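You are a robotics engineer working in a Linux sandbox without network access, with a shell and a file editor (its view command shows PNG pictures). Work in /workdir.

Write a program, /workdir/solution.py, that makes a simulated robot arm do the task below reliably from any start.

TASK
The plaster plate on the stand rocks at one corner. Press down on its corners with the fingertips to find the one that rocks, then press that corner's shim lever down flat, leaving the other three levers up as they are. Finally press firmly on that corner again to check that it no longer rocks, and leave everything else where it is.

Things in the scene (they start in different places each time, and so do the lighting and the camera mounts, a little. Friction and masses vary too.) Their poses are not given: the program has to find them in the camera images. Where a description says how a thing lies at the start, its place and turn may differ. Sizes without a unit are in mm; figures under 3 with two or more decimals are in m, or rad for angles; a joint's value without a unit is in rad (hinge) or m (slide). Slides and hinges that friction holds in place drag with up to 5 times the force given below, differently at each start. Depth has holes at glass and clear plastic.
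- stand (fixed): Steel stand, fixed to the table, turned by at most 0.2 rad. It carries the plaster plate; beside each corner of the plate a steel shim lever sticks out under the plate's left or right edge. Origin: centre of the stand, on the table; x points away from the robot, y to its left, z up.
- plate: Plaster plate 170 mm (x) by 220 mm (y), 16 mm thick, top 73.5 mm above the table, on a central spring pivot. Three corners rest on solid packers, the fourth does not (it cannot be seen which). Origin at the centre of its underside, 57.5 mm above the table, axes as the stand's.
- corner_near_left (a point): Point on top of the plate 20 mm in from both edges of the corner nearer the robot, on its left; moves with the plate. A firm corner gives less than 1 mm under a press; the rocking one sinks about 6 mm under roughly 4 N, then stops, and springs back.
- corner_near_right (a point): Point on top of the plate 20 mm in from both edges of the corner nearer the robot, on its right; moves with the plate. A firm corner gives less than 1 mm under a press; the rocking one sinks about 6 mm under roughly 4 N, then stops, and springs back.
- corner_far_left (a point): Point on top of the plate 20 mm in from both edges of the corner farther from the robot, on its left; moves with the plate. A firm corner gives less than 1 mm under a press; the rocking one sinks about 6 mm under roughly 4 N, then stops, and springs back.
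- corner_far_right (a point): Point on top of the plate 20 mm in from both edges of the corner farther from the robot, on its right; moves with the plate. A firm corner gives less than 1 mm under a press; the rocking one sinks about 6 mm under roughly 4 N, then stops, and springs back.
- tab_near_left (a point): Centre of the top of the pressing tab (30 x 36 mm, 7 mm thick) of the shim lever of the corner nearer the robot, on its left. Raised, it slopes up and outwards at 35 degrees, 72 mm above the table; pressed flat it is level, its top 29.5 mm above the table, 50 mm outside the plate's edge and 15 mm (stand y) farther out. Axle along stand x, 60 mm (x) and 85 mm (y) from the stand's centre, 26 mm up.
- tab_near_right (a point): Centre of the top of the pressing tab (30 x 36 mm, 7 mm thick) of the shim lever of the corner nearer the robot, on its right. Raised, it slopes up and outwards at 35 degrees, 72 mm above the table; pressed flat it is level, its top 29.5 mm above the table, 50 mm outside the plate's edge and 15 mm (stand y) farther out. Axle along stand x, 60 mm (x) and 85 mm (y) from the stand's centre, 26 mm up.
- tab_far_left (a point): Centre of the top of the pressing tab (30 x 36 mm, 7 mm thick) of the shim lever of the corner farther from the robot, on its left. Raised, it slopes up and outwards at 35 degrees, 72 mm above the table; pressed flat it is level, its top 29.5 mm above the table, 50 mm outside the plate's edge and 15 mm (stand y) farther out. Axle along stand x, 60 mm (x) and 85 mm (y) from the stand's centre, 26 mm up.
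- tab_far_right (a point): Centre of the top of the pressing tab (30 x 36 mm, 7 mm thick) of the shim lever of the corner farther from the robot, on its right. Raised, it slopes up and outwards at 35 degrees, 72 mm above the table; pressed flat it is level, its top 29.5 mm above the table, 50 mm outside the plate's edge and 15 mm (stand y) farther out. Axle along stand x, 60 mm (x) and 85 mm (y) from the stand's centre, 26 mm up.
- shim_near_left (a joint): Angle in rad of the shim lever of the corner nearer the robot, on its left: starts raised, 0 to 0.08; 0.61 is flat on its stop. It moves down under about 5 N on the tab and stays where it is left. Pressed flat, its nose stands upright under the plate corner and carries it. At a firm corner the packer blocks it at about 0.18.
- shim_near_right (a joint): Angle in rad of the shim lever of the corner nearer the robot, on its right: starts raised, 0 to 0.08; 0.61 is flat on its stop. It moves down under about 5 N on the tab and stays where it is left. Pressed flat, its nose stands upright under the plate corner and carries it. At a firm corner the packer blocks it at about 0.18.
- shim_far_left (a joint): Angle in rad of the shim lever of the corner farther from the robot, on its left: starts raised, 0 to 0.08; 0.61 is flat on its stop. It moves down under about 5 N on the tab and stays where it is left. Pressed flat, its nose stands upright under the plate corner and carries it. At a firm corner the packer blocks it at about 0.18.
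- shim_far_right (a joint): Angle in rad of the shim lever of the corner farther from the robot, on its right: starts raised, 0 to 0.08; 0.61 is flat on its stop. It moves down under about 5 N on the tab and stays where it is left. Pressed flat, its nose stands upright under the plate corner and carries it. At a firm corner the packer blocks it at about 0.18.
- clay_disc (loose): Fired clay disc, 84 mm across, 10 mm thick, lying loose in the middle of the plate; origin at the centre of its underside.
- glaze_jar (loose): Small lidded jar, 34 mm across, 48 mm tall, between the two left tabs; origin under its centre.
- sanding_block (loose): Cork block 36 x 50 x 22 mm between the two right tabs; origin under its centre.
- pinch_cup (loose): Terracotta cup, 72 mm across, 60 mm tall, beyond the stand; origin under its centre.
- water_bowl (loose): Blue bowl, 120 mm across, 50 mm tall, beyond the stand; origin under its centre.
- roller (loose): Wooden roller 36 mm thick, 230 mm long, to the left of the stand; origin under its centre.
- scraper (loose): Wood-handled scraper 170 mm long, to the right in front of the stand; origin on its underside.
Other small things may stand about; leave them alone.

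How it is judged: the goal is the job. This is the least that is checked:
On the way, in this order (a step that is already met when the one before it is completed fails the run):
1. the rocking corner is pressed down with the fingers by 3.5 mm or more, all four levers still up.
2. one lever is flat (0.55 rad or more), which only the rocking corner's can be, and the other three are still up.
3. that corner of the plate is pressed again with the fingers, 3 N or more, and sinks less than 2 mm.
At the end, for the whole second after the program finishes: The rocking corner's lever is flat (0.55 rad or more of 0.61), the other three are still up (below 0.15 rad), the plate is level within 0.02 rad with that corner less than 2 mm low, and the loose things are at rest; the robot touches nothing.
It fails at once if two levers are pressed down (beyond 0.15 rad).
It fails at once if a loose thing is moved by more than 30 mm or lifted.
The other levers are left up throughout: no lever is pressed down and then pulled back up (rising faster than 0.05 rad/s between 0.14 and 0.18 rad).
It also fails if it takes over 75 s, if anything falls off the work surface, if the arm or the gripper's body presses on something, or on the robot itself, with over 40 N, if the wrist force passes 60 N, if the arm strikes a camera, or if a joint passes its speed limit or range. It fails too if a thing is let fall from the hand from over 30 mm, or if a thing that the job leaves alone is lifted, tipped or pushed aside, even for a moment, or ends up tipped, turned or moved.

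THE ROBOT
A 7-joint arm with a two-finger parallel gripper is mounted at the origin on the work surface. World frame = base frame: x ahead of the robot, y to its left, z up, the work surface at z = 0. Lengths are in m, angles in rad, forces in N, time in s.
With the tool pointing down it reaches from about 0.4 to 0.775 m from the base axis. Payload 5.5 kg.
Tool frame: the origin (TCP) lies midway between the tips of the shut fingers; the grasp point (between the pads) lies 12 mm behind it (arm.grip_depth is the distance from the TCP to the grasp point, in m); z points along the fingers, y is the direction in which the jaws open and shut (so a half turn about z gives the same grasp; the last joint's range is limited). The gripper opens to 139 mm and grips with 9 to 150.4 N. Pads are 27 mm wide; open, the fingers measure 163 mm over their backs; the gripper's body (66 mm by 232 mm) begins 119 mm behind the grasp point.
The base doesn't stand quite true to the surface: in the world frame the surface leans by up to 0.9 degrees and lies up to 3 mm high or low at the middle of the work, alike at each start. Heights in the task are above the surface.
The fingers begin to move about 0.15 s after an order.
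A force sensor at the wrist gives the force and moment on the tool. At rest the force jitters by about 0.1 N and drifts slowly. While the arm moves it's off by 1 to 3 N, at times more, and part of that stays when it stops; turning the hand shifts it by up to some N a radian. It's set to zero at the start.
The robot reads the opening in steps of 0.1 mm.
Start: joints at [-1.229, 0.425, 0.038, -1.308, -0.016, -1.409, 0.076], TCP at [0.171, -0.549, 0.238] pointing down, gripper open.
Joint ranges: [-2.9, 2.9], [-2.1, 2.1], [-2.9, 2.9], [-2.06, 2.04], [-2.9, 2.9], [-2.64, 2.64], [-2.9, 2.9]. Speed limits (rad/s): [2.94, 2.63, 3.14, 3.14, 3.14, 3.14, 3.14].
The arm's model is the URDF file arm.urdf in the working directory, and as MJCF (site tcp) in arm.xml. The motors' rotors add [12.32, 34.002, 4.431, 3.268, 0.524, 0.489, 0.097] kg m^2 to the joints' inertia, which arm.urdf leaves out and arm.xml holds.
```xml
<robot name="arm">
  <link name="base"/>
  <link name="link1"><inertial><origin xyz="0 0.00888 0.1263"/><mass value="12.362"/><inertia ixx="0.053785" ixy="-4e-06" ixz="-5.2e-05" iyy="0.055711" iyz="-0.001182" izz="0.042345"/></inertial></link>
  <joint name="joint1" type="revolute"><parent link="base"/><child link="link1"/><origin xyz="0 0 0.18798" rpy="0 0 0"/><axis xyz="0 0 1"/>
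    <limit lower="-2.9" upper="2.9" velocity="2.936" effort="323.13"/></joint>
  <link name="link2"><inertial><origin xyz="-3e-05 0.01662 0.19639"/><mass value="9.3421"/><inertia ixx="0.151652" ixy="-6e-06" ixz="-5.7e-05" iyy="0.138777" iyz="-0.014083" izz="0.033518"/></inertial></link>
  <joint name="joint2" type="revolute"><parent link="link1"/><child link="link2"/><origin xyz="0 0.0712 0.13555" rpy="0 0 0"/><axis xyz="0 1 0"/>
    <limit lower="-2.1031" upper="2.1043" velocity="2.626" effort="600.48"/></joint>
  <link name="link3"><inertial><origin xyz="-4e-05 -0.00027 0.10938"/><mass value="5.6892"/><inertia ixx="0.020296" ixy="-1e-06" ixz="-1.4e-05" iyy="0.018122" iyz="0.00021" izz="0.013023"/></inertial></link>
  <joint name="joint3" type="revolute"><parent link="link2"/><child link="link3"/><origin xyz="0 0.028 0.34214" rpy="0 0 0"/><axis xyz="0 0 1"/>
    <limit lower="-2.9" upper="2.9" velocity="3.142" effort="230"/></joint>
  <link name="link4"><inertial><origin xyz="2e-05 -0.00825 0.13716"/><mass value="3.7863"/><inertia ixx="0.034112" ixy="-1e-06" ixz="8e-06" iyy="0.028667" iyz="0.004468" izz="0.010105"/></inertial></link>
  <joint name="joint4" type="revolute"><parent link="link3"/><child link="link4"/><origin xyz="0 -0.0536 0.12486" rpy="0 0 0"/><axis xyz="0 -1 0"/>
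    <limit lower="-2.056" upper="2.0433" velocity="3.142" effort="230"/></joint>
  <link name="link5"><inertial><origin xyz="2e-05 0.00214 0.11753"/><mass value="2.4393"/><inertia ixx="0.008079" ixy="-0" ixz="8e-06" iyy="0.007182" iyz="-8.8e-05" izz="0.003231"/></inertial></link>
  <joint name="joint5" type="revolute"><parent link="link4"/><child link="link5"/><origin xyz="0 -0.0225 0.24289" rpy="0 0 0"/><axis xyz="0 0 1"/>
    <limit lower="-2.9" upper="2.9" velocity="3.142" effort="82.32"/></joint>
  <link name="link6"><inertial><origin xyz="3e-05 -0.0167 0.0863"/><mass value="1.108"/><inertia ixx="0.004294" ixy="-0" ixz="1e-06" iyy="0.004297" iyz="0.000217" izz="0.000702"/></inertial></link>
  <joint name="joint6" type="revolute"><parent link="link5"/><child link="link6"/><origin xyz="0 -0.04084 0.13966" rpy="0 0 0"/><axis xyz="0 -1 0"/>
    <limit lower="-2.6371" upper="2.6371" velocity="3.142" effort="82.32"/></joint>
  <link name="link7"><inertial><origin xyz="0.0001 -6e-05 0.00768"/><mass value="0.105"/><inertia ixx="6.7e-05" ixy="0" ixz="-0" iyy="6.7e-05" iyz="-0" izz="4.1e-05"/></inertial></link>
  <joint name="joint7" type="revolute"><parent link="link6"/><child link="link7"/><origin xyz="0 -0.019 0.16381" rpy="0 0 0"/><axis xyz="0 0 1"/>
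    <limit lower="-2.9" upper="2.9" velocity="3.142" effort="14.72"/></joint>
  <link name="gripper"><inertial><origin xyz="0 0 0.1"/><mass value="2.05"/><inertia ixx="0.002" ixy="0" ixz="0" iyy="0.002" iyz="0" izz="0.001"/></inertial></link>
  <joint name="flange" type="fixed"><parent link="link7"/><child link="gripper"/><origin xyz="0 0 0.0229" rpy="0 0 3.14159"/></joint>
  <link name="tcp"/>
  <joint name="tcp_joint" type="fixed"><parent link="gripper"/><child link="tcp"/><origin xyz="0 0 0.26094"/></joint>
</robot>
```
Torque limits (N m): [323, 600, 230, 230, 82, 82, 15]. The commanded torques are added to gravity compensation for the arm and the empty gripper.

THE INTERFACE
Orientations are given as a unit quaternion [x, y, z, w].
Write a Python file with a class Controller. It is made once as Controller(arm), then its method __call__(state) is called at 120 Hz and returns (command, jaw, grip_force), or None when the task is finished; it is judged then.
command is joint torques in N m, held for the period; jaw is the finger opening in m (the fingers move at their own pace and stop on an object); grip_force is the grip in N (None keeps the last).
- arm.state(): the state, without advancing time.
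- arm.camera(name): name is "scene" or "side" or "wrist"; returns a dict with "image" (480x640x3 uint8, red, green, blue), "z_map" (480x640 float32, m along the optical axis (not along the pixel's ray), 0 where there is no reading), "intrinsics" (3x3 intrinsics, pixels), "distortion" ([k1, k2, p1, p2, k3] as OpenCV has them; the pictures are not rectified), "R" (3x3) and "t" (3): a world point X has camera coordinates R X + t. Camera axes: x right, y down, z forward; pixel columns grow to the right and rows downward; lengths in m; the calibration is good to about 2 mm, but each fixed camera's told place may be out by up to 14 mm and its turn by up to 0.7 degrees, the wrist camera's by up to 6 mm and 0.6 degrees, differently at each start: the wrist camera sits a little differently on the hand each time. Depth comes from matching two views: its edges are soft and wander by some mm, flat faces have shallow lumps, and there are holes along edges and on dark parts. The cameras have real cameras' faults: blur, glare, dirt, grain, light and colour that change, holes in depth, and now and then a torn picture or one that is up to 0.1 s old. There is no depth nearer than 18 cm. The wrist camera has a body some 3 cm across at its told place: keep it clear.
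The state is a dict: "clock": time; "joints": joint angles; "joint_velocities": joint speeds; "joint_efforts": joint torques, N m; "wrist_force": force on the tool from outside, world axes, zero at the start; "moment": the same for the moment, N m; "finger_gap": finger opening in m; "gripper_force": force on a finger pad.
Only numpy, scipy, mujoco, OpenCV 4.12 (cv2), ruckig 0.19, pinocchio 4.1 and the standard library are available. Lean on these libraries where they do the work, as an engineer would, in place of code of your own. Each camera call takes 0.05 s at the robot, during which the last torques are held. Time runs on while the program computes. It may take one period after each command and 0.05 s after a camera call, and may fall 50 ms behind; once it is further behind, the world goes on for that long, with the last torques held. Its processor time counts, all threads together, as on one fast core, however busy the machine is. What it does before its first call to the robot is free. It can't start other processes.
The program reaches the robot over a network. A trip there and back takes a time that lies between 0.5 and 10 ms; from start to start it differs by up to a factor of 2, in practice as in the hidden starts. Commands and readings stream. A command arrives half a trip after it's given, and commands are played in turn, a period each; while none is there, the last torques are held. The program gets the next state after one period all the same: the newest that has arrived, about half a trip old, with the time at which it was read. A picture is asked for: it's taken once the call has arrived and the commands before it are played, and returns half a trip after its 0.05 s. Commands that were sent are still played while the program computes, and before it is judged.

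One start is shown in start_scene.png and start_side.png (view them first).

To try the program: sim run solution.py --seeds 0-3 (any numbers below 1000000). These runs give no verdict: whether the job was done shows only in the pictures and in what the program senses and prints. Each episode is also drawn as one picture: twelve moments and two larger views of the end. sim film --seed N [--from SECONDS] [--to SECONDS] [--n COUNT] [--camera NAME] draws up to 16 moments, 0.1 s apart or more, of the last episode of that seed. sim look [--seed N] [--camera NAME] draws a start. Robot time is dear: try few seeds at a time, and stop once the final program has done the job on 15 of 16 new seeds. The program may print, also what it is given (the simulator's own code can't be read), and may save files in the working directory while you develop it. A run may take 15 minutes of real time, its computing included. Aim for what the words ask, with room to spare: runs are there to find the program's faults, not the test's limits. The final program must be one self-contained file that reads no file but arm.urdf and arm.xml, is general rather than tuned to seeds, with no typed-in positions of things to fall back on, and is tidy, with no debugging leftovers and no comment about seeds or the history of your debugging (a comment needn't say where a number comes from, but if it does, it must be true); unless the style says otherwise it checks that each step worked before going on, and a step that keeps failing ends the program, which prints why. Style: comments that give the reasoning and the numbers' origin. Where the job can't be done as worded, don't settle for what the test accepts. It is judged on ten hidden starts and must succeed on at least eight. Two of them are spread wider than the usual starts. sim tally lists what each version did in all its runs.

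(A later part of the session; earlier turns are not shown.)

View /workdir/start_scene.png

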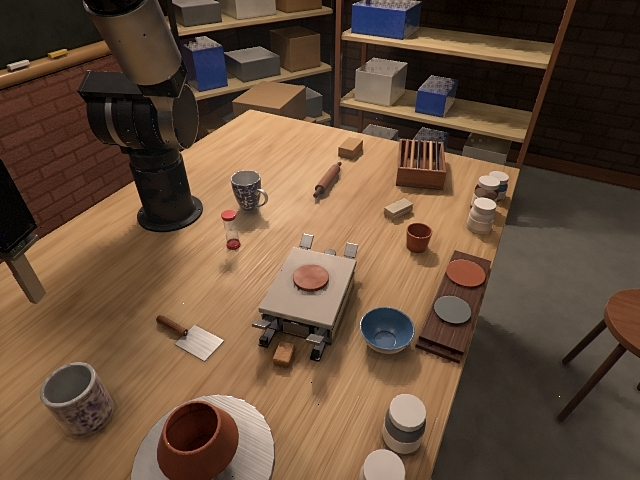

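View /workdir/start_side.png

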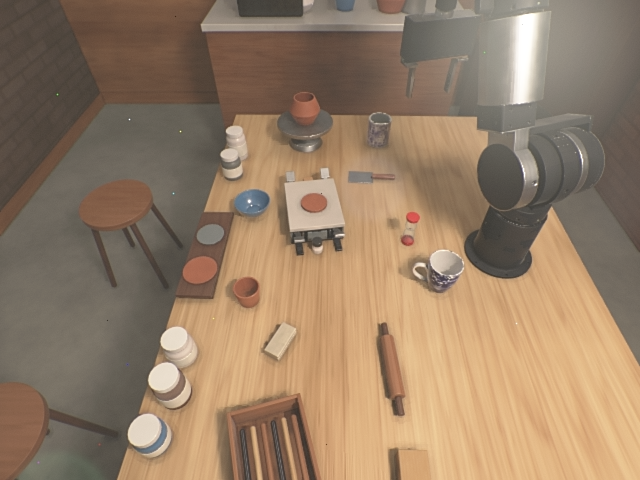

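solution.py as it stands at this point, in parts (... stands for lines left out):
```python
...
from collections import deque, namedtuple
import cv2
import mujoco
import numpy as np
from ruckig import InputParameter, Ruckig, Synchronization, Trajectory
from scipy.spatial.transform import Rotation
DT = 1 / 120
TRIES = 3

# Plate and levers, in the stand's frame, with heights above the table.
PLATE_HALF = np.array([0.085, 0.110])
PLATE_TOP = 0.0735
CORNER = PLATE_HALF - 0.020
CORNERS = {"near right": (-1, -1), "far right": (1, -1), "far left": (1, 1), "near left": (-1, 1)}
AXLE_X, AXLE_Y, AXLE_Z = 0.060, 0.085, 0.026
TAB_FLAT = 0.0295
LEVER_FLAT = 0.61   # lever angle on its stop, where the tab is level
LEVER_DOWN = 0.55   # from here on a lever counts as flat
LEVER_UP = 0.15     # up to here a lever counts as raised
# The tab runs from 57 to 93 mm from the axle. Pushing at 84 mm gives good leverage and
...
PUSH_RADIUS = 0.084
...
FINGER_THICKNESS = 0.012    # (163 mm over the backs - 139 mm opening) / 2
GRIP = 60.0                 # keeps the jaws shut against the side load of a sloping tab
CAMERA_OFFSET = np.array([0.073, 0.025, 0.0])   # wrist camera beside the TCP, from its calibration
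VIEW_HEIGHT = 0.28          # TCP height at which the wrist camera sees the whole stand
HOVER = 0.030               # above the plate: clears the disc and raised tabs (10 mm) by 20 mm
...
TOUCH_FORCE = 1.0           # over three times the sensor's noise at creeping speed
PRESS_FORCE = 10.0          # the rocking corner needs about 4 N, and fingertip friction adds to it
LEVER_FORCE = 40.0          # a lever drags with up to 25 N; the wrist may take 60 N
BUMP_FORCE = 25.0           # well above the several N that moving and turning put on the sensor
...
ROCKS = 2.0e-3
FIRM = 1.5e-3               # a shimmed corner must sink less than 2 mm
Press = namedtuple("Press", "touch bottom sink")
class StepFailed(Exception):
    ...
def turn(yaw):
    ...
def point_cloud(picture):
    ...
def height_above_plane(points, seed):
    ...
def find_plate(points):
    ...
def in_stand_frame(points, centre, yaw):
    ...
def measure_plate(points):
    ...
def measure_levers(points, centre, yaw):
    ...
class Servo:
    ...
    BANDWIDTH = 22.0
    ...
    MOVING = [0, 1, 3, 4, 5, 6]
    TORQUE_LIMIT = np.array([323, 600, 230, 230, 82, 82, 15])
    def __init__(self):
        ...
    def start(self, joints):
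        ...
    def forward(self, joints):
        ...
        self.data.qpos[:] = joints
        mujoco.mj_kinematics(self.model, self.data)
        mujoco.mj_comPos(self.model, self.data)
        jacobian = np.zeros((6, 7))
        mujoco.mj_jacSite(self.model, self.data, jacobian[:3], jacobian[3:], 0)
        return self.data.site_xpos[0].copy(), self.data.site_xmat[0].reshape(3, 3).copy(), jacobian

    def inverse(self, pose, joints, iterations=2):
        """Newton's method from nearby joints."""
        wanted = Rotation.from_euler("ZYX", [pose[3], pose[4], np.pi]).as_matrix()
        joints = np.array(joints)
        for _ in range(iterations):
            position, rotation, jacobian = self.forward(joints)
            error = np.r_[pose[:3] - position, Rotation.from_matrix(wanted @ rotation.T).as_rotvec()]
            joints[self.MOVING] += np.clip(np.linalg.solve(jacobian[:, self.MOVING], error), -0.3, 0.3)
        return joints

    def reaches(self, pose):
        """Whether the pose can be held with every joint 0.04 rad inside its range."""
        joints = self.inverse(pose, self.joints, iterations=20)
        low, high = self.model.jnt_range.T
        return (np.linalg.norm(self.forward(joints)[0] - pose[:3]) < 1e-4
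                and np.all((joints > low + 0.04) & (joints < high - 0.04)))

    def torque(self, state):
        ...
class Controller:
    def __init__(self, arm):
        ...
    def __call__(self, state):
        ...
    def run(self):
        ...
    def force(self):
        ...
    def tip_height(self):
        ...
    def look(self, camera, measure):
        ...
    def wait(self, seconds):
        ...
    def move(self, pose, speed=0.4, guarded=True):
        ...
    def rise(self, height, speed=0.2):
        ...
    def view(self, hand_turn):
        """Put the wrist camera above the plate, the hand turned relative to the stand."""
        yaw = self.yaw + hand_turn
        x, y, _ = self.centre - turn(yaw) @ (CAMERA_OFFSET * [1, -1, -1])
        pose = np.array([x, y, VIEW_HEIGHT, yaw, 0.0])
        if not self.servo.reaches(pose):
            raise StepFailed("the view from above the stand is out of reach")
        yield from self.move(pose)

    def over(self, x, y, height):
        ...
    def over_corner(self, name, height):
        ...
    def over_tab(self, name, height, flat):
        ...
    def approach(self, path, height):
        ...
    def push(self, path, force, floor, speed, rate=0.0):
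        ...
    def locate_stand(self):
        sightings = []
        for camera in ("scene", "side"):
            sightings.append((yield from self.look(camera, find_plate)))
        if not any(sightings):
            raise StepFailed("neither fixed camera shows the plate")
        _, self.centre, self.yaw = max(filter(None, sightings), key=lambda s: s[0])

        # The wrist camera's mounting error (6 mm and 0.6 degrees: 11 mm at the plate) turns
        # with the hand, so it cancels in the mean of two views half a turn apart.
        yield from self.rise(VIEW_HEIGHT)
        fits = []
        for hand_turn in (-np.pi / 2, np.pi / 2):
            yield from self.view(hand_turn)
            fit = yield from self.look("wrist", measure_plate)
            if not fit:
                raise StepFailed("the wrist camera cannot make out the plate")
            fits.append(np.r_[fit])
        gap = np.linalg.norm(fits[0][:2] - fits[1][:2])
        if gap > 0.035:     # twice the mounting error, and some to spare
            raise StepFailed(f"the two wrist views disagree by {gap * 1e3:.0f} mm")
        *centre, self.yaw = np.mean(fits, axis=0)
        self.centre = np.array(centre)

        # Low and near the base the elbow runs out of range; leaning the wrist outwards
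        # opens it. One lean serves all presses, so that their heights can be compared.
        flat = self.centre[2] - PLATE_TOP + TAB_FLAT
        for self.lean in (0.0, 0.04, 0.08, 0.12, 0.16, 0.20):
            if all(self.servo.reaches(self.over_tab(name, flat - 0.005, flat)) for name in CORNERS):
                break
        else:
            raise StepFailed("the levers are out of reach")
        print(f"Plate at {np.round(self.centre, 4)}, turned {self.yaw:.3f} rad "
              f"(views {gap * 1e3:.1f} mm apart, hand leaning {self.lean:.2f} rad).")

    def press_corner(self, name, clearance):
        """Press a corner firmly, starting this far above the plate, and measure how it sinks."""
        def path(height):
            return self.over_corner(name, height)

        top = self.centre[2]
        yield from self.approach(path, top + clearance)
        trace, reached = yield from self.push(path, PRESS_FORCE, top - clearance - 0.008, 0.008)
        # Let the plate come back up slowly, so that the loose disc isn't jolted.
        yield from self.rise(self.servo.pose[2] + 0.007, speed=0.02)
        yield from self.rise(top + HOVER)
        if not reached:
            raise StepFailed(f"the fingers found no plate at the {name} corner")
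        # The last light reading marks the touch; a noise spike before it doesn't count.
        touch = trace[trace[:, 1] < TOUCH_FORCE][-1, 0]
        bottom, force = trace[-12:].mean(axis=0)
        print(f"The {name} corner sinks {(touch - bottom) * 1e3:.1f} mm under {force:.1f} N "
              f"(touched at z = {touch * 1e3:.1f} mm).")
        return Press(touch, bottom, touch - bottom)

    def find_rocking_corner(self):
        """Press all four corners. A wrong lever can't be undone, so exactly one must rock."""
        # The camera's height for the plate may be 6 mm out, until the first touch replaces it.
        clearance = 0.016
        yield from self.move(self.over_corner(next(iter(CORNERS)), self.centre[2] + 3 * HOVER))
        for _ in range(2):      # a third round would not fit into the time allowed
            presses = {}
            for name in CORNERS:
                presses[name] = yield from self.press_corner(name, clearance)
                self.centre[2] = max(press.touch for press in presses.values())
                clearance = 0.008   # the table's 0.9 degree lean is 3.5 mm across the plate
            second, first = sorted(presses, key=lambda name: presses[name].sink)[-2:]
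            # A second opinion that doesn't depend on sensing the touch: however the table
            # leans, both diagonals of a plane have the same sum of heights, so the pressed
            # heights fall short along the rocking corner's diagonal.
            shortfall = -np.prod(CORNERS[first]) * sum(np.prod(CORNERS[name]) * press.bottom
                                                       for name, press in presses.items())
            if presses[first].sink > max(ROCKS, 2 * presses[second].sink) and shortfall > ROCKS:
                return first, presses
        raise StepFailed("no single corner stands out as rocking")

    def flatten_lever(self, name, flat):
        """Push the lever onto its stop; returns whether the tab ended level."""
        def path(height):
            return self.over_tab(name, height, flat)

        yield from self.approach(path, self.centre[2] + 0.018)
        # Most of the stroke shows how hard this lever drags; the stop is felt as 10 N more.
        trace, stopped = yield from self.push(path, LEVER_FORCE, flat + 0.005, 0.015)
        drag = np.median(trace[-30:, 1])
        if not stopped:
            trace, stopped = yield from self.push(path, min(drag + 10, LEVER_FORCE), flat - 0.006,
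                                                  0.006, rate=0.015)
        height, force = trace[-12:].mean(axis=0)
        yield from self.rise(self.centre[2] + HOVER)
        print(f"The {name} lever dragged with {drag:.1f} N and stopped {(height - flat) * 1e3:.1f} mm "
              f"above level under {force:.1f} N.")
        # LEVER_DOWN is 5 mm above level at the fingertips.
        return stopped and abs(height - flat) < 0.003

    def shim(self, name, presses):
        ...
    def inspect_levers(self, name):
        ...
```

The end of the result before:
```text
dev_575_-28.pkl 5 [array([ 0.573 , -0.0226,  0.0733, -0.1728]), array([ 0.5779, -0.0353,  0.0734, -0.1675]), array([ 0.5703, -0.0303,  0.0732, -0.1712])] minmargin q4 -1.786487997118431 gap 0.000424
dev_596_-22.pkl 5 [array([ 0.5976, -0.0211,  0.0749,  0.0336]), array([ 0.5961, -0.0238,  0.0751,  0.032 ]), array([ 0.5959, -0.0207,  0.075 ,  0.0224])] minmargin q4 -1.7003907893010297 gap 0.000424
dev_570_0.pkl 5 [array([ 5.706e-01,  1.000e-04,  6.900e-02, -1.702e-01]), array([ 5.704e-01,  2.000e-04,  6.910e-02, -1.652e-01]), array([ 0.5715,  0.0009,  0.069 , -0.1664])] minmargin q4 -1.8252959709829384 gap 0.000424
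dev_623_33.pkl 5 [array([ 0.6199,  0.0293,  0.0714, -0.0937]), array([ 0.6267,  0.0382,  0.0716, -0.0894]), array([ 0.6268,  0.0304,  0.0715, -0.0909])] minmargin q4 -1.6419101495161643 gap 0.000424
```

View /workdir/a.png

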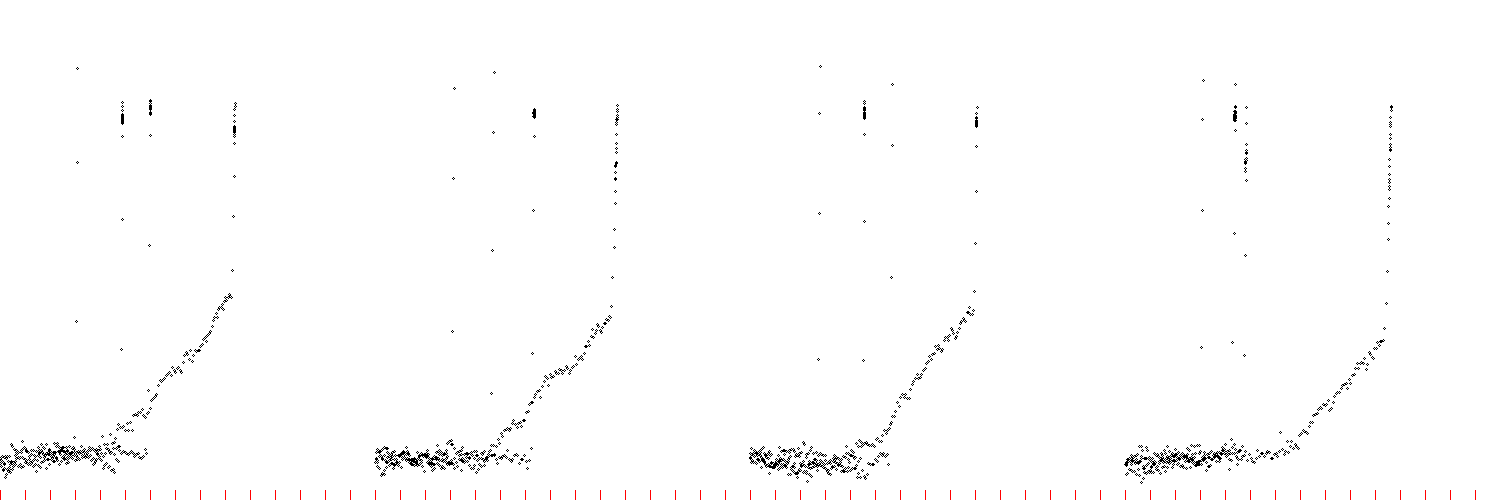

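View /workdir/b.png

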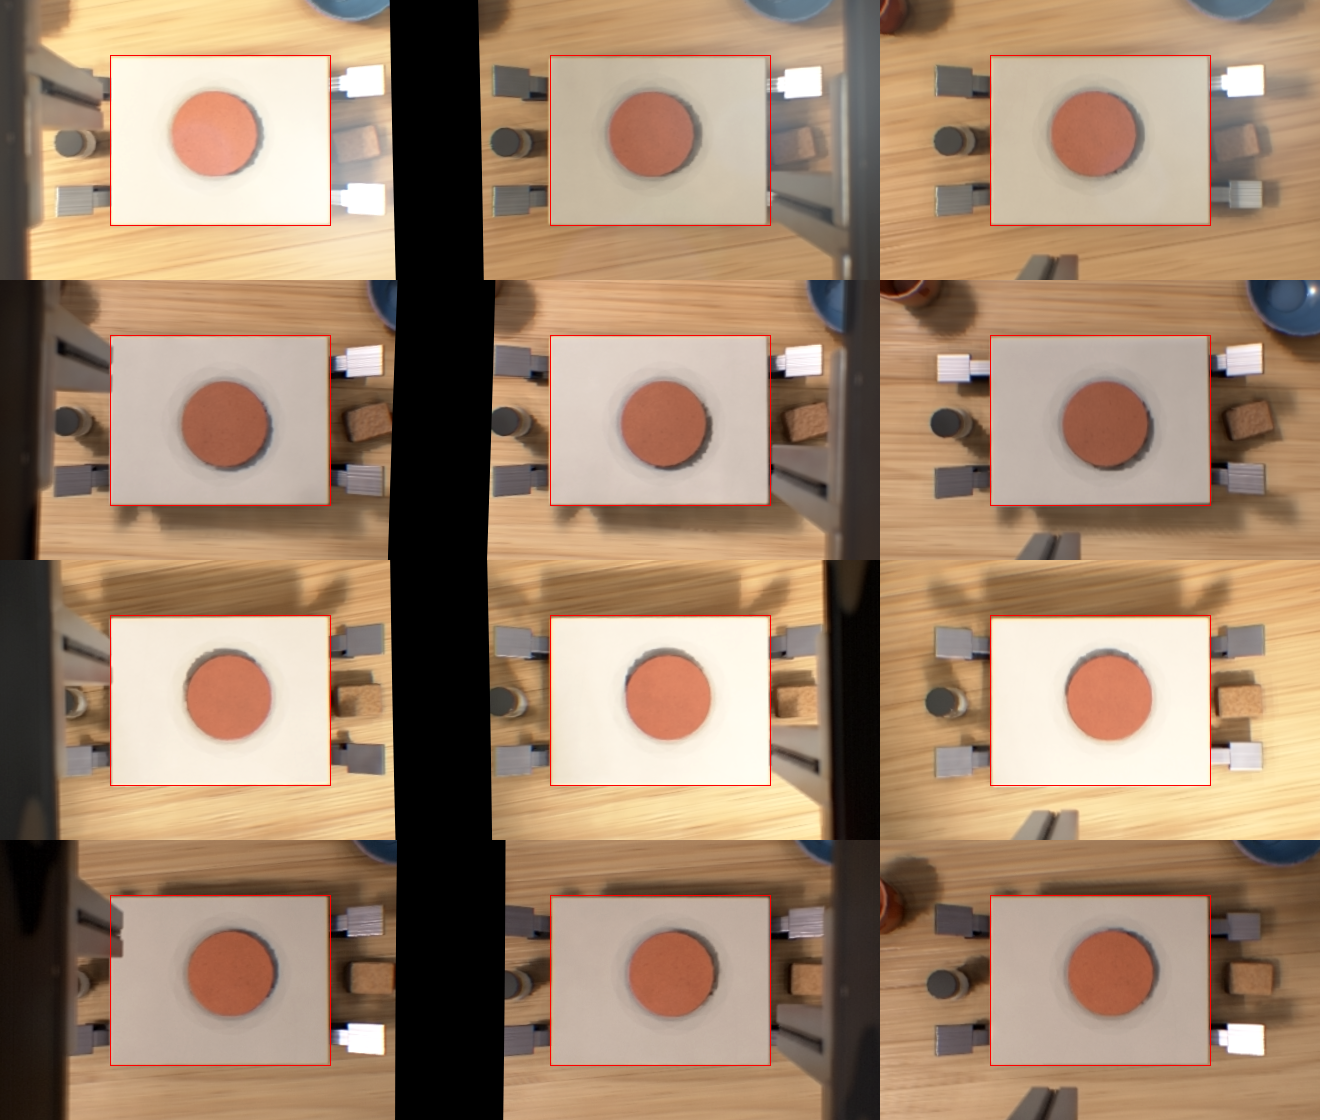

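```bash
cd /workdir; python3 - <<'E'
s=open('solution.py').read()
def r(a,b):
    global s
    assert s.count(a)==1,a
    s=s.replace(a,b)
r('''        joints = self.inverse(pose, self.joints, iterations=20)
''','''        # Going there in steps makes a half turn of the hand go the way the move will.
        joints = self.joints
        for step in np.linspace(self.pose, pose, 9)[1:]:
            joints = self.inverse(step, joints)
''')
r("def inverse(self, pose, joints, iterations=2):","def inverse(self, pose, joints):")
r('"""Newton\'s method from nearby joints."""','"""Two Newton steps from nearby joints."""')
r("for _ in range(iterations):","for _ in range(2):")
r("pose[:3]) < 1e-4","pose[:3]) < 1e-3")
r('''        flat = self.centre[2] - PLATE_TOP + TAB_FLAT
        for self.lean in (0.0, 0.04, 0.08, 0.12, 0.16, 0.20):
            if all(self.servo.reaches(self.over_tab(name, flat - 0.005, flat)) for name in CORNERS):
                break
        else:
            raise StepFailed("the levers are out of reach")
        print(f"Plate at {np.round(self.centre, 4)}, turned {self.yaw:.3f} rad "
''','''        top = self.centre[2]
        flat = top - PLATE_TOP + TAB_FLAT
        for self.lean in (0.0, 0.04, 0.08, 0.12, 0.16, 0.20):
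            poses = [self.over_tab(name, flat - 0.005, flat) for name in CORNERS]
            poses += [self.over_corner(name, top - 0.010) for name in CORNERS]
            poses += [self.over(-CORNER[0], 0, top + HOVER)]    # between the near corners
            if all(map(self.servo.reaches, poses)):
                break
        else:
            raise StepFailed("the corners and levers are not all within reach")
        print(f"Plate at {np.round(self.centre * 1e3)} mm, turned {self.yaw:.3f} rad "
''')
r('''stopped {(height - flat) * 1e3:.1f} mm "
              f"above level under''','''stopped {(height - flat) * 1e3:+.1f} mm "
              f"from level under''')
open('solution.py','w').write(s)
E
cat > t2.py <<'E'
# offline: which stand poses can be served?
import numpy as np,time;from solution import *
for X in(.42,.45,.48,.52,.6,.68,.7,.72,.74):
  row=[]
  for Y,a in((0,0),(-.15,.2),(.15,-.2),(.15,.2),(-.15,-.2)):
    c=Controller(None);s=c.servo;s.start(np.array([-1.229, 0.425, 0.038, -1.308, -0.016, -1.409, 0.076]));c.forces.append(np.zeros(3))
    c.centre=np.array([X,Y,.0735]);c.yaw=a
    def look(cam,m):
        return (1,c.centre,a) if cam!='wrist' else (c.centre,a)
        yield
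    c.look=look;vm=0
    import io,contextlib
    try:
      with contextlib.redirect_stdout(io.StringIO()):
        for _ in c.locate_stand():
            j=s.inverse(s.pose,s.joints);vm=max(vm,abs(j-s.joints).max()/DT);s.joints=j
        for p in [c.over_corner('near right',.1635)]+[c.over_corner(n,.1035) for n in CORNERS]:
          for _ in c.move(p):
            j=s.inverse(s.pose,s.joints);vm=max(vm,abs(j-s.joints).max()/DT);s.joints=j
      row.append('%.2f/%.1f'%(c.lean,vm))
    except StepFailed as e: row.append(str(e)[:12])
  print(X,row)
E
python3 t2.py
sed 's/for self.lean in (0.0, 0.04, 0.08, 0.12, 0.16, 0.20)/for self.lean in (0.16,)/' solution.py | cat - devtail.py > dev.py; sim run dev.py --seeds 6
```

```text
0.42 ['0.16/2.0', 'the corners ', 'the corners ', '0.12/2.0', '0.12/2.0']
0.45 ['0.08/2.0', '0.20/2.0', '0.20/1.9', '0.08/2.0', '0.04/2.0']
0.48 ['0.00/2.0', '0.12/2.0', '0.12/1.9', '0.00/2.0', '0.00/2.0']
0.52 ['0.00/2.0', '0.04/2.0', '0.04/1.9', '0.00/2.0', '0.00/2.0']
0.6 ['0.00/1.9', '0.00/1.9', '0.00/1.9', '0.00/1.9', '0.00/1.9']
0.68 ['0.00/1.9', '0.00/1.9', 'the view fro', 'the view fro', '0.00/1.9']
0.7 ['the view fro', 'the corners ', 'the view fro', 'the view fro', 'the view fro']
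0.72 ['the view fro', 'the view fro', 'the view fro', 'the view fro', 'the view fro']
0.74 ['the view fro', 'the view fro', 'the view fro', 'the view fro', 'the view fro']
seed 6: ran (41.33 s)
  peaks (forces smoothed over 0.04 s; joint_speed as a share of its limit): {'wrist_N': 23.81, 'joint_speed': 0.62}
  printed:
    Plate at [574.  66.  78.] mm, turned -0.042 rad (views 4.7 mm apart, hand leaning 0.16 rad).
    The near right corner sinks 4.3 mm under 10.5 N (touched at z = 75.6 mm).
    The far right corner sinks 0.2 mm under 10.8 N (touched at z = 74.4 mm).
    The far left corner sinks 0.2 mm under 10.7 N (touched at z = 75.9 mm).
    The near left corner sinks 0.2 mm under 10.5 N (touched at z = 77.6 mm).
    The near right lever dragged with 10.8 N and stopped -0.3 mm from level under 21.4 N.
    The near right corner sinks 0.4 mm under 10.6 N (touched at z = 75.7 mm).
    Levers as seen: near right 0.61, far right 0.09, far left 0.05, near left -0.01.
    Done: the near right corner is shimmed and no longer rocks.
    dev_574_66.pkl
seed 6 drawn, picture: /workdir/pics/film_8_6.png
1 run
```

```bash
cd /workdir; python3 - <<'E'
s=open('solution.py').read()
def r(a,b):
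    global s
    assert s.count(a)==1,a
    s=s.replace(a,b)
r('''        pose = np.array([x, y, VIEW_HEIGHT, yaw, 0.0])
        if not self.servo.reaches(pose):
            raise StepFailed("the view from above the stand is out of reach")
        yield from self.move(pose)
''','''        # The arm reaches farther when lower, and 60 mm lower the plate still fits the picture.
        for drop in (0.0, 0.03, 0.06):
            pose = np.array([x, y, VIEW_HEIGHT - drop, yaw, 0.0])
            if self.servo.reaches(pose):
                yield from self.move(pose)
                return
        raise StepFailed("the view from above the stand is out of reach")
''')
open('solution.py','w').write(s)
E
python3 t2.py | tail -5; sim run solution.py --seeds 100-107
```

```text
0.6 ['0.00/1.9', '0.00/1.9', '0.00/1.9', '0.00/1.9', '0.00/1.9']
0.68 ['0.00/1.9', '0.00/1.9', 'the view fro', 'the view fro', '0.00/1.9']
0.7 ['0.00/1.9', 'the corners ', 'the view fro', 'the view fro', '0.00/1.9']
0.72 ['the view fro', 'the corners ', 'the view fro', 'the view fro', 'the view fro']
0.74 ['the view fro', 'the view fro', 'the view fro', 'the view fro', 'the view fro']
seed 100: ran (40.1 s)
  peaks (forces smoothed over 0.04 s; joint_speed as a share of its limit): {'wrist_N': 21.82, 'joint_speed': 0.62}
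  printed:
    Plate at [573. -89.  72.] mm, turned -0.187 rad (views 6.7 mm apart, hand leaning 0.00 rad).
    The near right corner sinks 0.1 mm under 11.5 N (touched at z = 73.5 mm).
    The far right corner sinks 0.1 mm under 10.0 N (touched at z = 71.6 mm).
    The far left corner sinks 4.0 mm under 10.8 N (touched at z = 71.6 mm).
    The near left corner sinks 0.1 mm under 12.0 N (touched at z = 74.5 mm).
    The far left lever dragged with 8.5 N and stopped -0.4 mm from level under 19.4 N.
    The far left corner sinks 0.2 mm under 10.9 N (touched at z = 72.1 mm).
    Levers as seen: near right 0.03, far right 0.05, far left 0.62, near left 0.05.
    Done: the far left corner is shimmed and no longer rocks.
seed 101: ran (40.5 s)
  peaks (forces smoothed over 0.04 s; joint_speed as a share of its limit): {'wrist_N': 27.74, 'joint_speed': 0.63}
  printed:
    Plate at [505.  22.  77.] mm, turned 0.041 rad (views 6.7 mm apart, hand leaning 0.00 rad).
    The near right corner sinks 0.1 mm under 10.9 N (touched at z = 74.9 mm).
    The far right corner sinks 0.1 mm under 11.8 N (touched at z = 73.3 mm).
    The far left corner sinks 3.8 mm under 10.7 N (touched at z = 73.5 mm).
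    The near left corner sinks 0.1 mm under 10.6 N (touched at z = 76.5 mm).
    The far left lever dragged with 12.6 N and stopped -0.5 mm from level under 23.2 N.
    The far left corner sinks 0.3 mm under 10.6 N (touched at z = 74.3 mm).
    Levers as seen: near right 0.09, far right 0.07, far left 0.61, near left 0.04.
    Done: the far left corner is shimmed and no longer rocks.
seed 102: ran (39.99 s)
  peaks (forces smoothed over 0.04 s; joint_speed as a share of its limit): {'wrist_N': 21.5, 'joint_speed': 0.62}
  printed:
    Plate at [608. -89.  68.] mm, turned -0.083 rad (views 6.1 mm apart, hand leaning 0.00 rad).
    The near right corner sinks 0.1 mm under 10.8 N (touched at z = 72.9 mm).
    The far right corner sinks 3.4 mm under 11.0 N (touched at z = 69.9 mm).
    The far left corner sinks 0.1 mm under 10.1 N (touched at z = 72.4 mm).
    The near left corner sinks 0.1 mm under 11.1 N (touched at z = 74.1 mm).
    The far right lever dragged with 7.5 N and stopped -0.2 mm from level under 18.2 N.
    The far right corner sinks 0.2 mm under 11.1 N (touched at z = 70.6 mm).
    Levers as seen: near right 0.04, far right 0.61, far left 0.04, near left 0.04.
    Done: the far right corner is shimmed and no longer rocks.
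seed 103: ran (40.29 s)
  peaks (forces smoothed over 0.04 s; joint_speed as a share of its limit): {'wrist_N': 14.94, 'joint_speed': 0.63}
  printed:
    Plate at [ 554. -120.   72.] mm, turned 0.149 rad (views 11.3 mm apart, hand leaning 0.00 rad).
    The near right corner sinks 0.1 mm under 11.4 N (touched at z = 72.9 mm).
    The far right corner sinks 3.2 mm under 10.7 N (touched at z = 70.1 mm).
    The far left corner sinks 0.1 mm under 10.5 N (touched at z = 73.2 mm).
    The near left corner sinks 0.1 mm under 11.6 N (touched at z = 74.7 mm).
    The far right lever dragged with 3.4 N and stopped -0.2 mm from level under 14.2 N.
    The far right corner sinks 0.3 mm under 10.7 N (touched at z = 70.9 mm).
    Levers as seen: near right 0.09, far right 0.61, far left 0.01, near left -0.03.
    Done: the far right corner is shimmed and no longer rocks.
seed 104: ran (39.72 s)
  peaks (forces smoothed over 0.04 s; joint_speed as a share of its limit): {'wrist_N': 19.84, 'joint_speed': 0.62}
  printed:
    Plate at [532.  81.  75.] mm, turned -0.145 rad (views 4.5 mm apart, hand leaning 0.00 rad).
    The near right corner sinks 0.2 mm under 9.9 N (touched at z = 75.4 mm).
    The far right corner sinks 0.1 mm under 11.1 N (touched at z = 73.6 mm).
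    The far left corner sinks 0.1 mm under 11.0 N (touched at z = 74.7 mm).
    The near left corner sinks 4.2 mm under 10.4 N (touched at z = 75.3 mm).
    The near left lever dragged with 7.4 N and stopped -0.4 mm from level under 18.2 N.
    The near left corner sinks 0.3 mm under 10.9 N (touched at z = 75.8 mm).
    Levers as seen: near right 0.08, far right 0.09, far left 0.05, near left 0.61.
    Done: the near left corner is shimmed and no longer rocks.
seed 105: ran (39.56 s)
  peaks (forces smoothed over 0.04 s; joint_speed as a share of its limit): {'wrist_N': 26.41, 'joint_speed': 0.62}
  printed:
    Plate at [579. -45.  76.] mm, turned 0.010 rad (views 10.5 mm apart, hand leaning 0.00 rad).
    The near right corner sinks 0.2 mm under 10.0 N (touched at z = 73.4 mm).
    The far right corner sinks 0.1 mm under 9.8 N (touched at z = 71.8 mm).
    The far left corner sinks 0.2 mm under 11.1 N (touched at z = 73.3 mm).
    The near left corner sinks 3.7 mm under 10.1 N (touched at z = 73.3 mm).
    The near left lever dragged with 12.4 N and stopped -0.5 mm from level under 22.9 N.
    The near left corner sinks 0.3 mm under 10.8 N (touched at z = 74.3 mm).
    Levers as seen: near right 0.08, far right 0.09, far left -0.02, near left 0.61.
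    Done: the near left corner is shimmed and no longer rocks.
seed 106: ran (40.94 s)
  peaks (forces smoothed over 0.04 s; joint_speed as a share of its limit): {'wrist_N': 23.3, 'joint_speed': 0.62}
  printed:
    Plate at [560. -56.  76.] mm, turned -0.021 rad (views 2.1 mm apart, hand leaning 0.00 rad).
    The near right corner sinks 0.1 mm under 11.2 N (touched at z = 73.7 mm).
    The far right corner sinks 3.5 mm under 10.9 N (touched at z = 70.7 mm).
    The far left corner sinks 0.1 mm under 10.0 N (touched at z = 73.4 mm).
    The near left corner sinks 0.1 mm under 11.5 N (touched at z = 75.1 mm).
    The far right lever dragged with 9.0 N and stopped -0.3 mm from level under 19.8 N.
    The far right corner sinks 0.3 mm under 11.1 N (touched at z = 71.4 mm).
    Levers as seen: near right 0.05, far right 0.61, far left 0.03, near left 0.04.
    Done: the far right corner is shimmed and no longer rocks.
seed 107: ran (39.9 s)
  peaks (forces smoothed over 0.04 s; joint_speed as a share of its limit): {'wrist_N': 20.35, 'joint_speed': 0.62}
  printed:
    Plate at [546. -21.  73.] mm, turned 0.097 rad (views 2.5 mm apart, hand leaning 0.00 rad).
    The near right corner sinks 0.1 mm under 11.6 N (touched at z = 73.9 mm).
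    The far right corner sinks 0.1 mm under 10.6 N (touched at z = 72.3 mm).
    The far left corner sinks 4.3 mm under 10.4 N (touched at z = 73.3 mm).
    The near left corner sinks 0.1 mm under 11.6 N (touched at z = 75.6 mm).
    The far left lever dragged with 8.3 N and stopped -0.5 mm from level under 18.9 N.
    The far left corner sinks 0.3 mm under 10.4 N (touched at z = 73.5 mm).
    Levers as seen: near right 0.03, far right 0.07, far left 0.61, near left 0.03.
    Done: the far left corner is shimmed and no longer rocks.
seed 100 drawn, picture: /workdir/pics/film_16_100.png
seed 101 drawn, picture: /workdir/pics/film_16_101.png
seed 102 drawn, picture: /workdir/pics/film_16_102.png
seed 103 drawn, picture: /workdir/pics/film_16_103.png
seed 104 drawn, picture: /workdir/pics/film_16_104.png
seed 105 drawn, picture: /workdir/pics/film_16_105.png
seed 106 drawn, picture: /workdir/pics/film_16_106.png
seed 107 drawn, picture: /workdir/pics/film_16_107.png
8 run
```

```bash
cd /workdir; sim run solution.py --seeds 108-115 | grep -v "sinks 0.1"; sim tally
```

View /workdir/pics/film_16_103.png

```text
seed 108: ran (39.53 s)
  peaks (forces smoothed over 0.04 s; joint_speed as a share of its limit): {'wrist_N': 23.7, 'joint_speed': 0.62}
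  printed:
    Plate at [537. -30.  72.] mm, turned -0.062 rad (views 10.2 mm apart, hand leaning 0.00 rad).
    The near right corner sinks 3.7 mm under 10.5 N (touched at z = 72.6 mm).
    The near right lever dragged with 12.1 N and stopped -0.2 mm from level under 22.6 N.
    The near right corner sinks 0.3 mm under 10.7 N (touched at z = 73.6 mm).
    Levers as seen: near right 0.61, far right 0.05, far left 0.01, near left 0.08.
    Done: the near right corner is shimmed and no longer rocks.
seed 109: ran (40.34 s)
  peaks (forces smoothed over 0.04 s; joint_speed as a share of its limit): {'wrist_N': 23.77, 'joint_speed': 0.63}
  printed:
    Plate at [482. -68.  76.] mm, turned -0.072 rad (views 17.9 mm apart, hand leaning 0.00 rad).
    The far left corner sinks 3.5 mm under 10.5 N (touched at z = 72.8 mm).
    The far left lever dragged with 11.5 N and stopped -0.5 mm from level under 22.0 N.
    The far left corner sinks 0.2 mm under 10.7 N (touched at z = 73.6 mm).
    Levers as seen: near right 0.12, far right 0.06, far left 0.61, near left 0.01.
    Done: the far left corner is shimmed and no longer rocks.
seed 110: ran (41.51 s)
  peaks (forces smoothed over 0.04 s; joint_speed as a share of its limit): {'wrist_N': 19.76, 'joint_speed': 0.62}
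  printed:
    Plate at [502. 110.  79.] mm, turned -0.000 rad (views 3.9 mm apart, hand leaning 0.00 rad).
    The far left corner sinks 3.5 mm under 10.8 N (touched at z = 74.2 mm).
    The far left lever dragged with 8.6 N and stopped -0.5 mm from level under 19.3 N.
    The far left corner sinks 0.3 mm under 10.9 N (touched at z = 75.0 mm).
    Levers as seen: near right 0.07, far right 0.06, far left 0.61, near left 0.05.
    Done: the far left corner is shimmed and no longer rocks.
seed 111: ran (40.11 s)
  peaks (forces smoothed over 0.04 s; joint_speed as a share of its limit): {'wrist_N': 21.63, 'joint_speed': 0.63}
  printed:
    Plate at [ 554. -136.   74.] mm, turned 0.071 rad (views 7.7 mm apart, hand leaning 0.00 rad).
    The near right corner sinks 3.6 mm under 10.7 N (touched at z = 71.4 mm).
    The near right lever dragged with 9.2 N and stopped -0.2 mm from level under 20.0 N.
    The near right corner sinks 0.3 mm under 10.6 N (touched at z = 72.3 mm).
    Levers as seen: near right 0.62, far right 0.06, far left 0.05, near left 0.05.
    Done: the near right corner is shimmed and no longer rocks.
seed 112: ran (40.54 s)
  peaks (forces smoothed over 0.04 s; joint_speed as a share of its limit): {'wrist_N': 20.62, 'joint_speed': 0.61}
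  printed:
    Plate at [590. 110.  76.] mm, turned -0.188 rad (views 8.5 mm apart, hand leaning 0.00 rad).
    The near right corner sinks 4.3 mm under 10.7 N (touched at z = 73.9 mm).
    The near right lever dragged with 8.1 N and stopped -0.2 mm from level under 18.6 N.
    The near right corner sinks 0.3 mm under 10.8 N (touched at z = 74.3 mm).
    Levers as seen: near right 0.61, far right 0.05, far left 0.00, near left 0.03.
    Done: the near right corner is shimmed and no longer rocks.
seed 113: ran (40.45 s)
  peaks (forces smoothed over 0.04 s; joint_speed as a share of its limit): {'wrist_N': 21.19, 'joint_speed': 0.63}
  printed:
    Plate at [ 515. -150.   74.] mm, turned 0.046 rad (views 13.6 mm apart, hand leaning 0.00 rad).
    The far right corner sinks 3.6 mm under 10.7 N (touched at z = 70.4 mm).
    The far right lever dragged with 9.1 N and stopped -0.2 mm from level under 19.7 N.
    The far right corner sinks 0.3 mm under 10.8 N (touched at z = 71.2 mm).
    Levers as seen: near right 0.10, far right 0.61, far left -0.02, near left -0.01.
    Done: the far right corner is shimmed and no longer rocks.
seed 114: ran (5.91 s)
  peaks (forces smoothed over 0.04 s; joint_speed as a share of its limit): {'wrist_N': 2.68, 'joint_speed': 0.38}
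  printed:
    Stopped: the wrist camera cannot make out the plate.
seed 115: ran (39.12 s)
  peaks (forces smoothed over 0.04 s; joint_speed as a share of its limit): {'wrist_N': 21.48, 'joint_speed': 0.62}
  printed:
    Plate at [623.  77.  70.] mm, turned 0.131 rad (views 9.5 mm apart, hand leaning 0.00 rad).
    The near right corner sinks 0.2 mm under 10.7 N (touched at z = 73.7 mm).
    The far left corner sinks 0.2 mm under 11.2 N (touched at z = 74.0 mm).
    The near left corner sinks 3.7 mm under 10.6 N (touched at z = 73.9 mm).
    The near left lever dragged with 10.1 N and stopped -0.5 mm from level under 20.8 N.
    The near left corner sinks 0.3 mm under 10.7 N (touched at z = 74.8 mm).
    Levers as seen: near right 0.05, far right 0.06, far left 0.09, near left 0.61.
    Done: the near left corner is shimmed and no longer rocks.
seed 108 drawn, picture: /workdir/pics/film_24_108.png
seed 109 drawn, picture: /workdir/pics/film_24_109.png
seed 110 drawn, picture: /workdir/pics/film_24_110.png
seed 111 drawn, picture: /workdir/pics/film_24_111.png
seed 112 drawn, picture: /workdir/pics/film_24_112.png
seed 113 drawn, picture: /workdir/pics/film_24_113.png
seed 114 drawn, picture: /workdir/pics/film_24_114.png
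seed 115 drawn, picture: /workdir/pics/film_24_115.png
8 run
version 1, probe0.py: 1 runs, on seeds 0; peak wrist force 0 N, highest fall 0 mm, largest shift of a thing to be left alone 0 mm
version 2, probe1.py: 1 runs, on seeds 1; peak wrist force 3 N, highest fall 0 mm, largest shift of a thing to be left alone 0 mm
version 3, dev.py: 1 runs, on seeds 1; peak wrist force 20 N, highest fall 0 mm, largest shift of a thing to be left alone 0 mm
version 4, dev.py: 4 runs, on seeds 2-5; peak wrist force 25 N, highest fall 0 mm, largest shift of a thing to be left alone 0 mm
version 5, dev.py: 1 runs, on seeds 6; peak wrist force 24 N, highest fall 0 mm, largest shift of a thing to be left alone 0 mm
version 6, solution.py as it stands: 16 runs, on seeds 100-115; peak wrist force 28 N, highest fall 0 mm, largest shift of a thing to be left alone 0 mm
```

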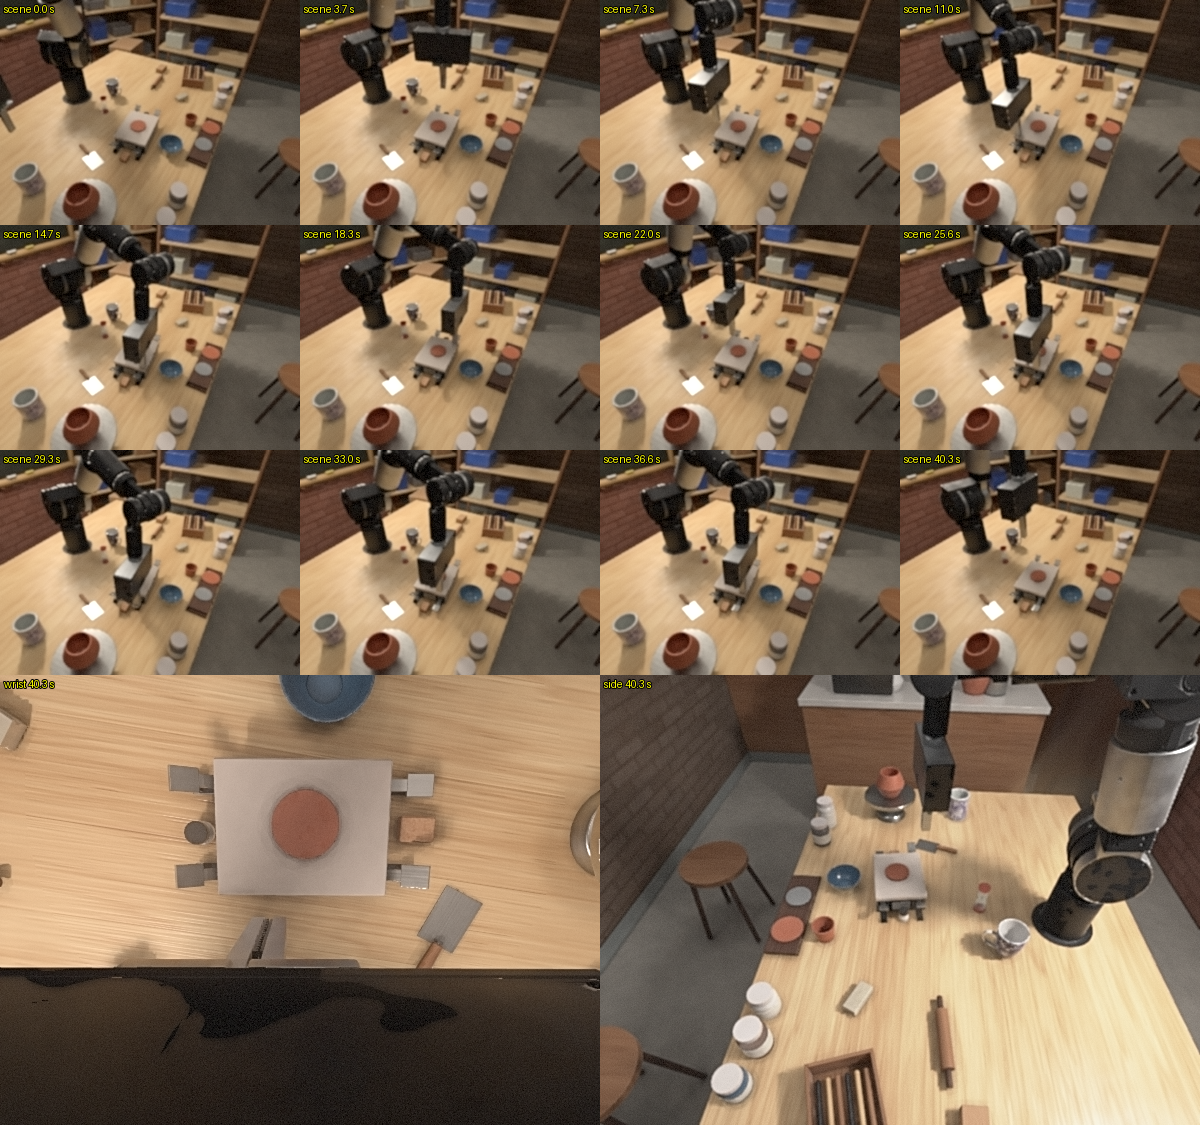

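View /workdir/pics/film_24_114.png

```bash
cd /workdir; cat > t3.py <<'E'
import pickle,glob,numpy as np,cv2,solution as S
o=cv2.minAreaRect
def f(p):
    r=o(p);print('   size',np.round(np.sort(r[1])*1e3,1),end='');return r
cv2.minAreaRect=f
for g in sorted(glob.glob('dev_*.pkl')):
    L,P=pickle.load(open(g,'rb'))
    for n,c in P:
        if n=='wrist':
            p=S.point_cloud(c);S.measure_plate(p);print(' score %.2f'%S.find_plate(p)[0],end='')
    print()
E
python3 t3.py; cat solution.py | sed -n 1,60p
```

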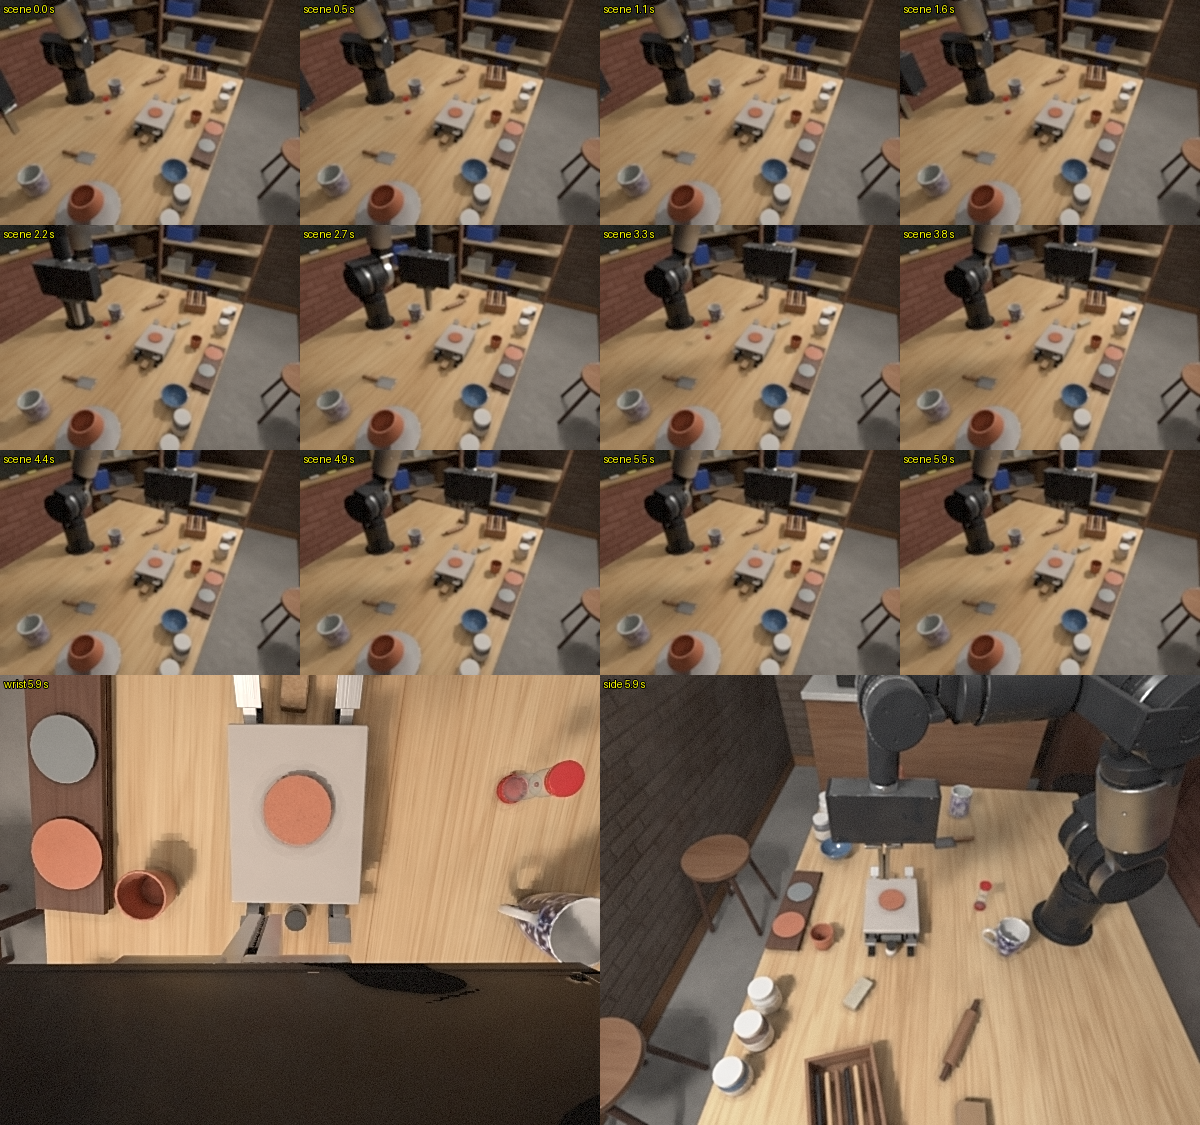

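```text
   size [167.5 217.3] score 0.90   size [168.6 231.5] score 0.87   size [167.8 218.7] score 0.88   size [169. 219.] score 0.87
   size [168.3 218.5] score 0.87   size [166.8 219. ] score 0.88   size [166.3 217.6] score 0.88
   size [167.6 217.3] score 0.86   size [168.2 218. ] score 0.90   size [167.3 218.7] score 0.89
   size [167.4 218.6] score 0.91   size [168.7 222.6] score 0.88   size [167.4 218.4] score 0.88
   size [168.5 218.6] score 0.86   size [167.9 222.5] score 0.87   size [169.1 217.3] score 0.87
   size [167.4 216.8] score 0.86   size [167.3 217.8] score 0.88   size [167.  218.4] score 0.90
"""Find the rocking corner of a plaster plate by touch, shim it, and check it.

1. The fixed cameras find the plate roughly; two opposite wrist views find it exactly.
2. The shut fingertips press each corner and measure how far it sinks.
3. They push the rocking corner's lever along its arc until it is on its stop.
4. They press that corner again, and a last picture checks all four levers.

The job is written as generators that yield once per control period, having set the
pose at which the servo should hold the tool. Units are m, rad, N and s. Sizes of the
stand, plate and levers are those of the task description.
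"""
from collections import deque, namedtuple

import cv2
import mujoco
import numpy as np
from ruckig import InputParameter, Ruckig, Synchronization, Trajectory
from scipy.spatial.transform import Rotation

DT = 1 / 120
TRIES = 3

# Plate and levers, in the stand's frame, with heights above the table.
PLATE_HALF = np.array([0.085, 0.110])
PLATE_TOP = 0.0735
CORNER = PLATE_HALF - 0.020
CORNERS = {"near right": (-1, -1), "far right": (1, -1), "far left": (1, 1), "near left": (-1, 1)}
AXLE_X, AXLE_Y, AXLE_Z = 0.060, 0.085, 0.026
TAB_FLAT = 0.0295
LEVER_FLAT = 0.61   # lever angle on its stop, where the tab is level
LEVER_DOWN = 0.55   # from here on a lever counts as flat
LEVER_UP = 0.15     # up to here a lever counts as raised
# The tab runs from 57 to 93 mm from the axle. Pushing at 84 mm gives good leverage and
# leaves 9 mm for position error.
PUSH_RADIUS = 0.084

# The hand.
FINGER_THICKNESS = 0.012    # (163 mm over the backs - 139 mm opening) / 2
GRIP = 60.0                 # keeps the jaws shut against the side load of a sloping tab
CAMERA_OFFSET = np.array([0.073, 0.025, 0.0])   # wrist camera beside the TCP, from its calibration
VIEW_HEIGHT = 0.28          # TCP height at which the wrist camera sees the whole stand
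HOVER = 0.030               # above the plate: clears the disc and raised tabs (10 mm) by 20 mm

# Pressing.
TOUCH_FORCE = 1.0           # over three times the sensor's noise at creeping speed
PRESS_FORCE = 10.0          # the rocking corner needs about 4 N, and fingertip friction adds to it
LEVER_FORCE = 40.0          # a lever drags with up to 25 N; the wrist may take 60 N
BUMP_FORCE = 25.0           # well above the several N that moving and turning put on the sensor
# A firm corner gives under 1 mm. Of the rocking one's 6 mm only about 3.5 mm are measured:
# the tips' inner edge bears on the tilting plate, and the first 1 mm passes below TOUCH_FORCE.
ROCKS = 2.0e-3
FIRM = 1.5e-3               # a shimmed corner must sink less than 2 mm

Press = namedtuple("Press", "touch bottom sink")


class StepFailed(Exception):
    """A step could not be done; the message says why."""
```

```bash
cd /workdir; cat > t4.py <<'E'
import pickle,numpy as np,cv2,solution as S
o=cv2.minAreaRect
def f(p):
    r=o(p);y=np.sort(p[:,1])*1e3;print(np.round(np.sort(r[1])*1e3),len(y),np.round(y[[0,2,5,20,50,-50,-20,-5,-2,-1]]));return r
cv2.minAreaRect=f
L,P=pickle.load(open('dev_507_-55.pkl','rb'))
for n,c in P:
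    if n=='wrist':S.measure_plate(S.point_cloud(c))
E
python3 t4.py; rm -rf dev*.p* probe*.py p?.pkl v?.py t?.py plot.py a.png b.png __pycache__; ls; sim tally | tail -1
```

```text
[168. 217.] 5953 [-107. -104. -104. -104. -102.  109.  112.  112.  112.  112.]
[169. 231.] 6130 [-124. -113. -113. -111. -110.  103.  104.  106.  106.  106.]
[168. 219.] 6116 [-114. -114. -114. -111. -110.  103.  104.  106.  106.  106.]
[169. 219.] 6038 [-115. -115. -114. -112. -110.  102.  103.  105.  106.  106.]
arm.urdf
arm.xml
pics
solution.py
start_scene.png
start_side.png
version 6, solution.py as it stands: 16 runs, on seeds 100-115; peak wrist force 28 N, highest fall 0 mm, largest shift of a thing to be left alone 0 mm
```

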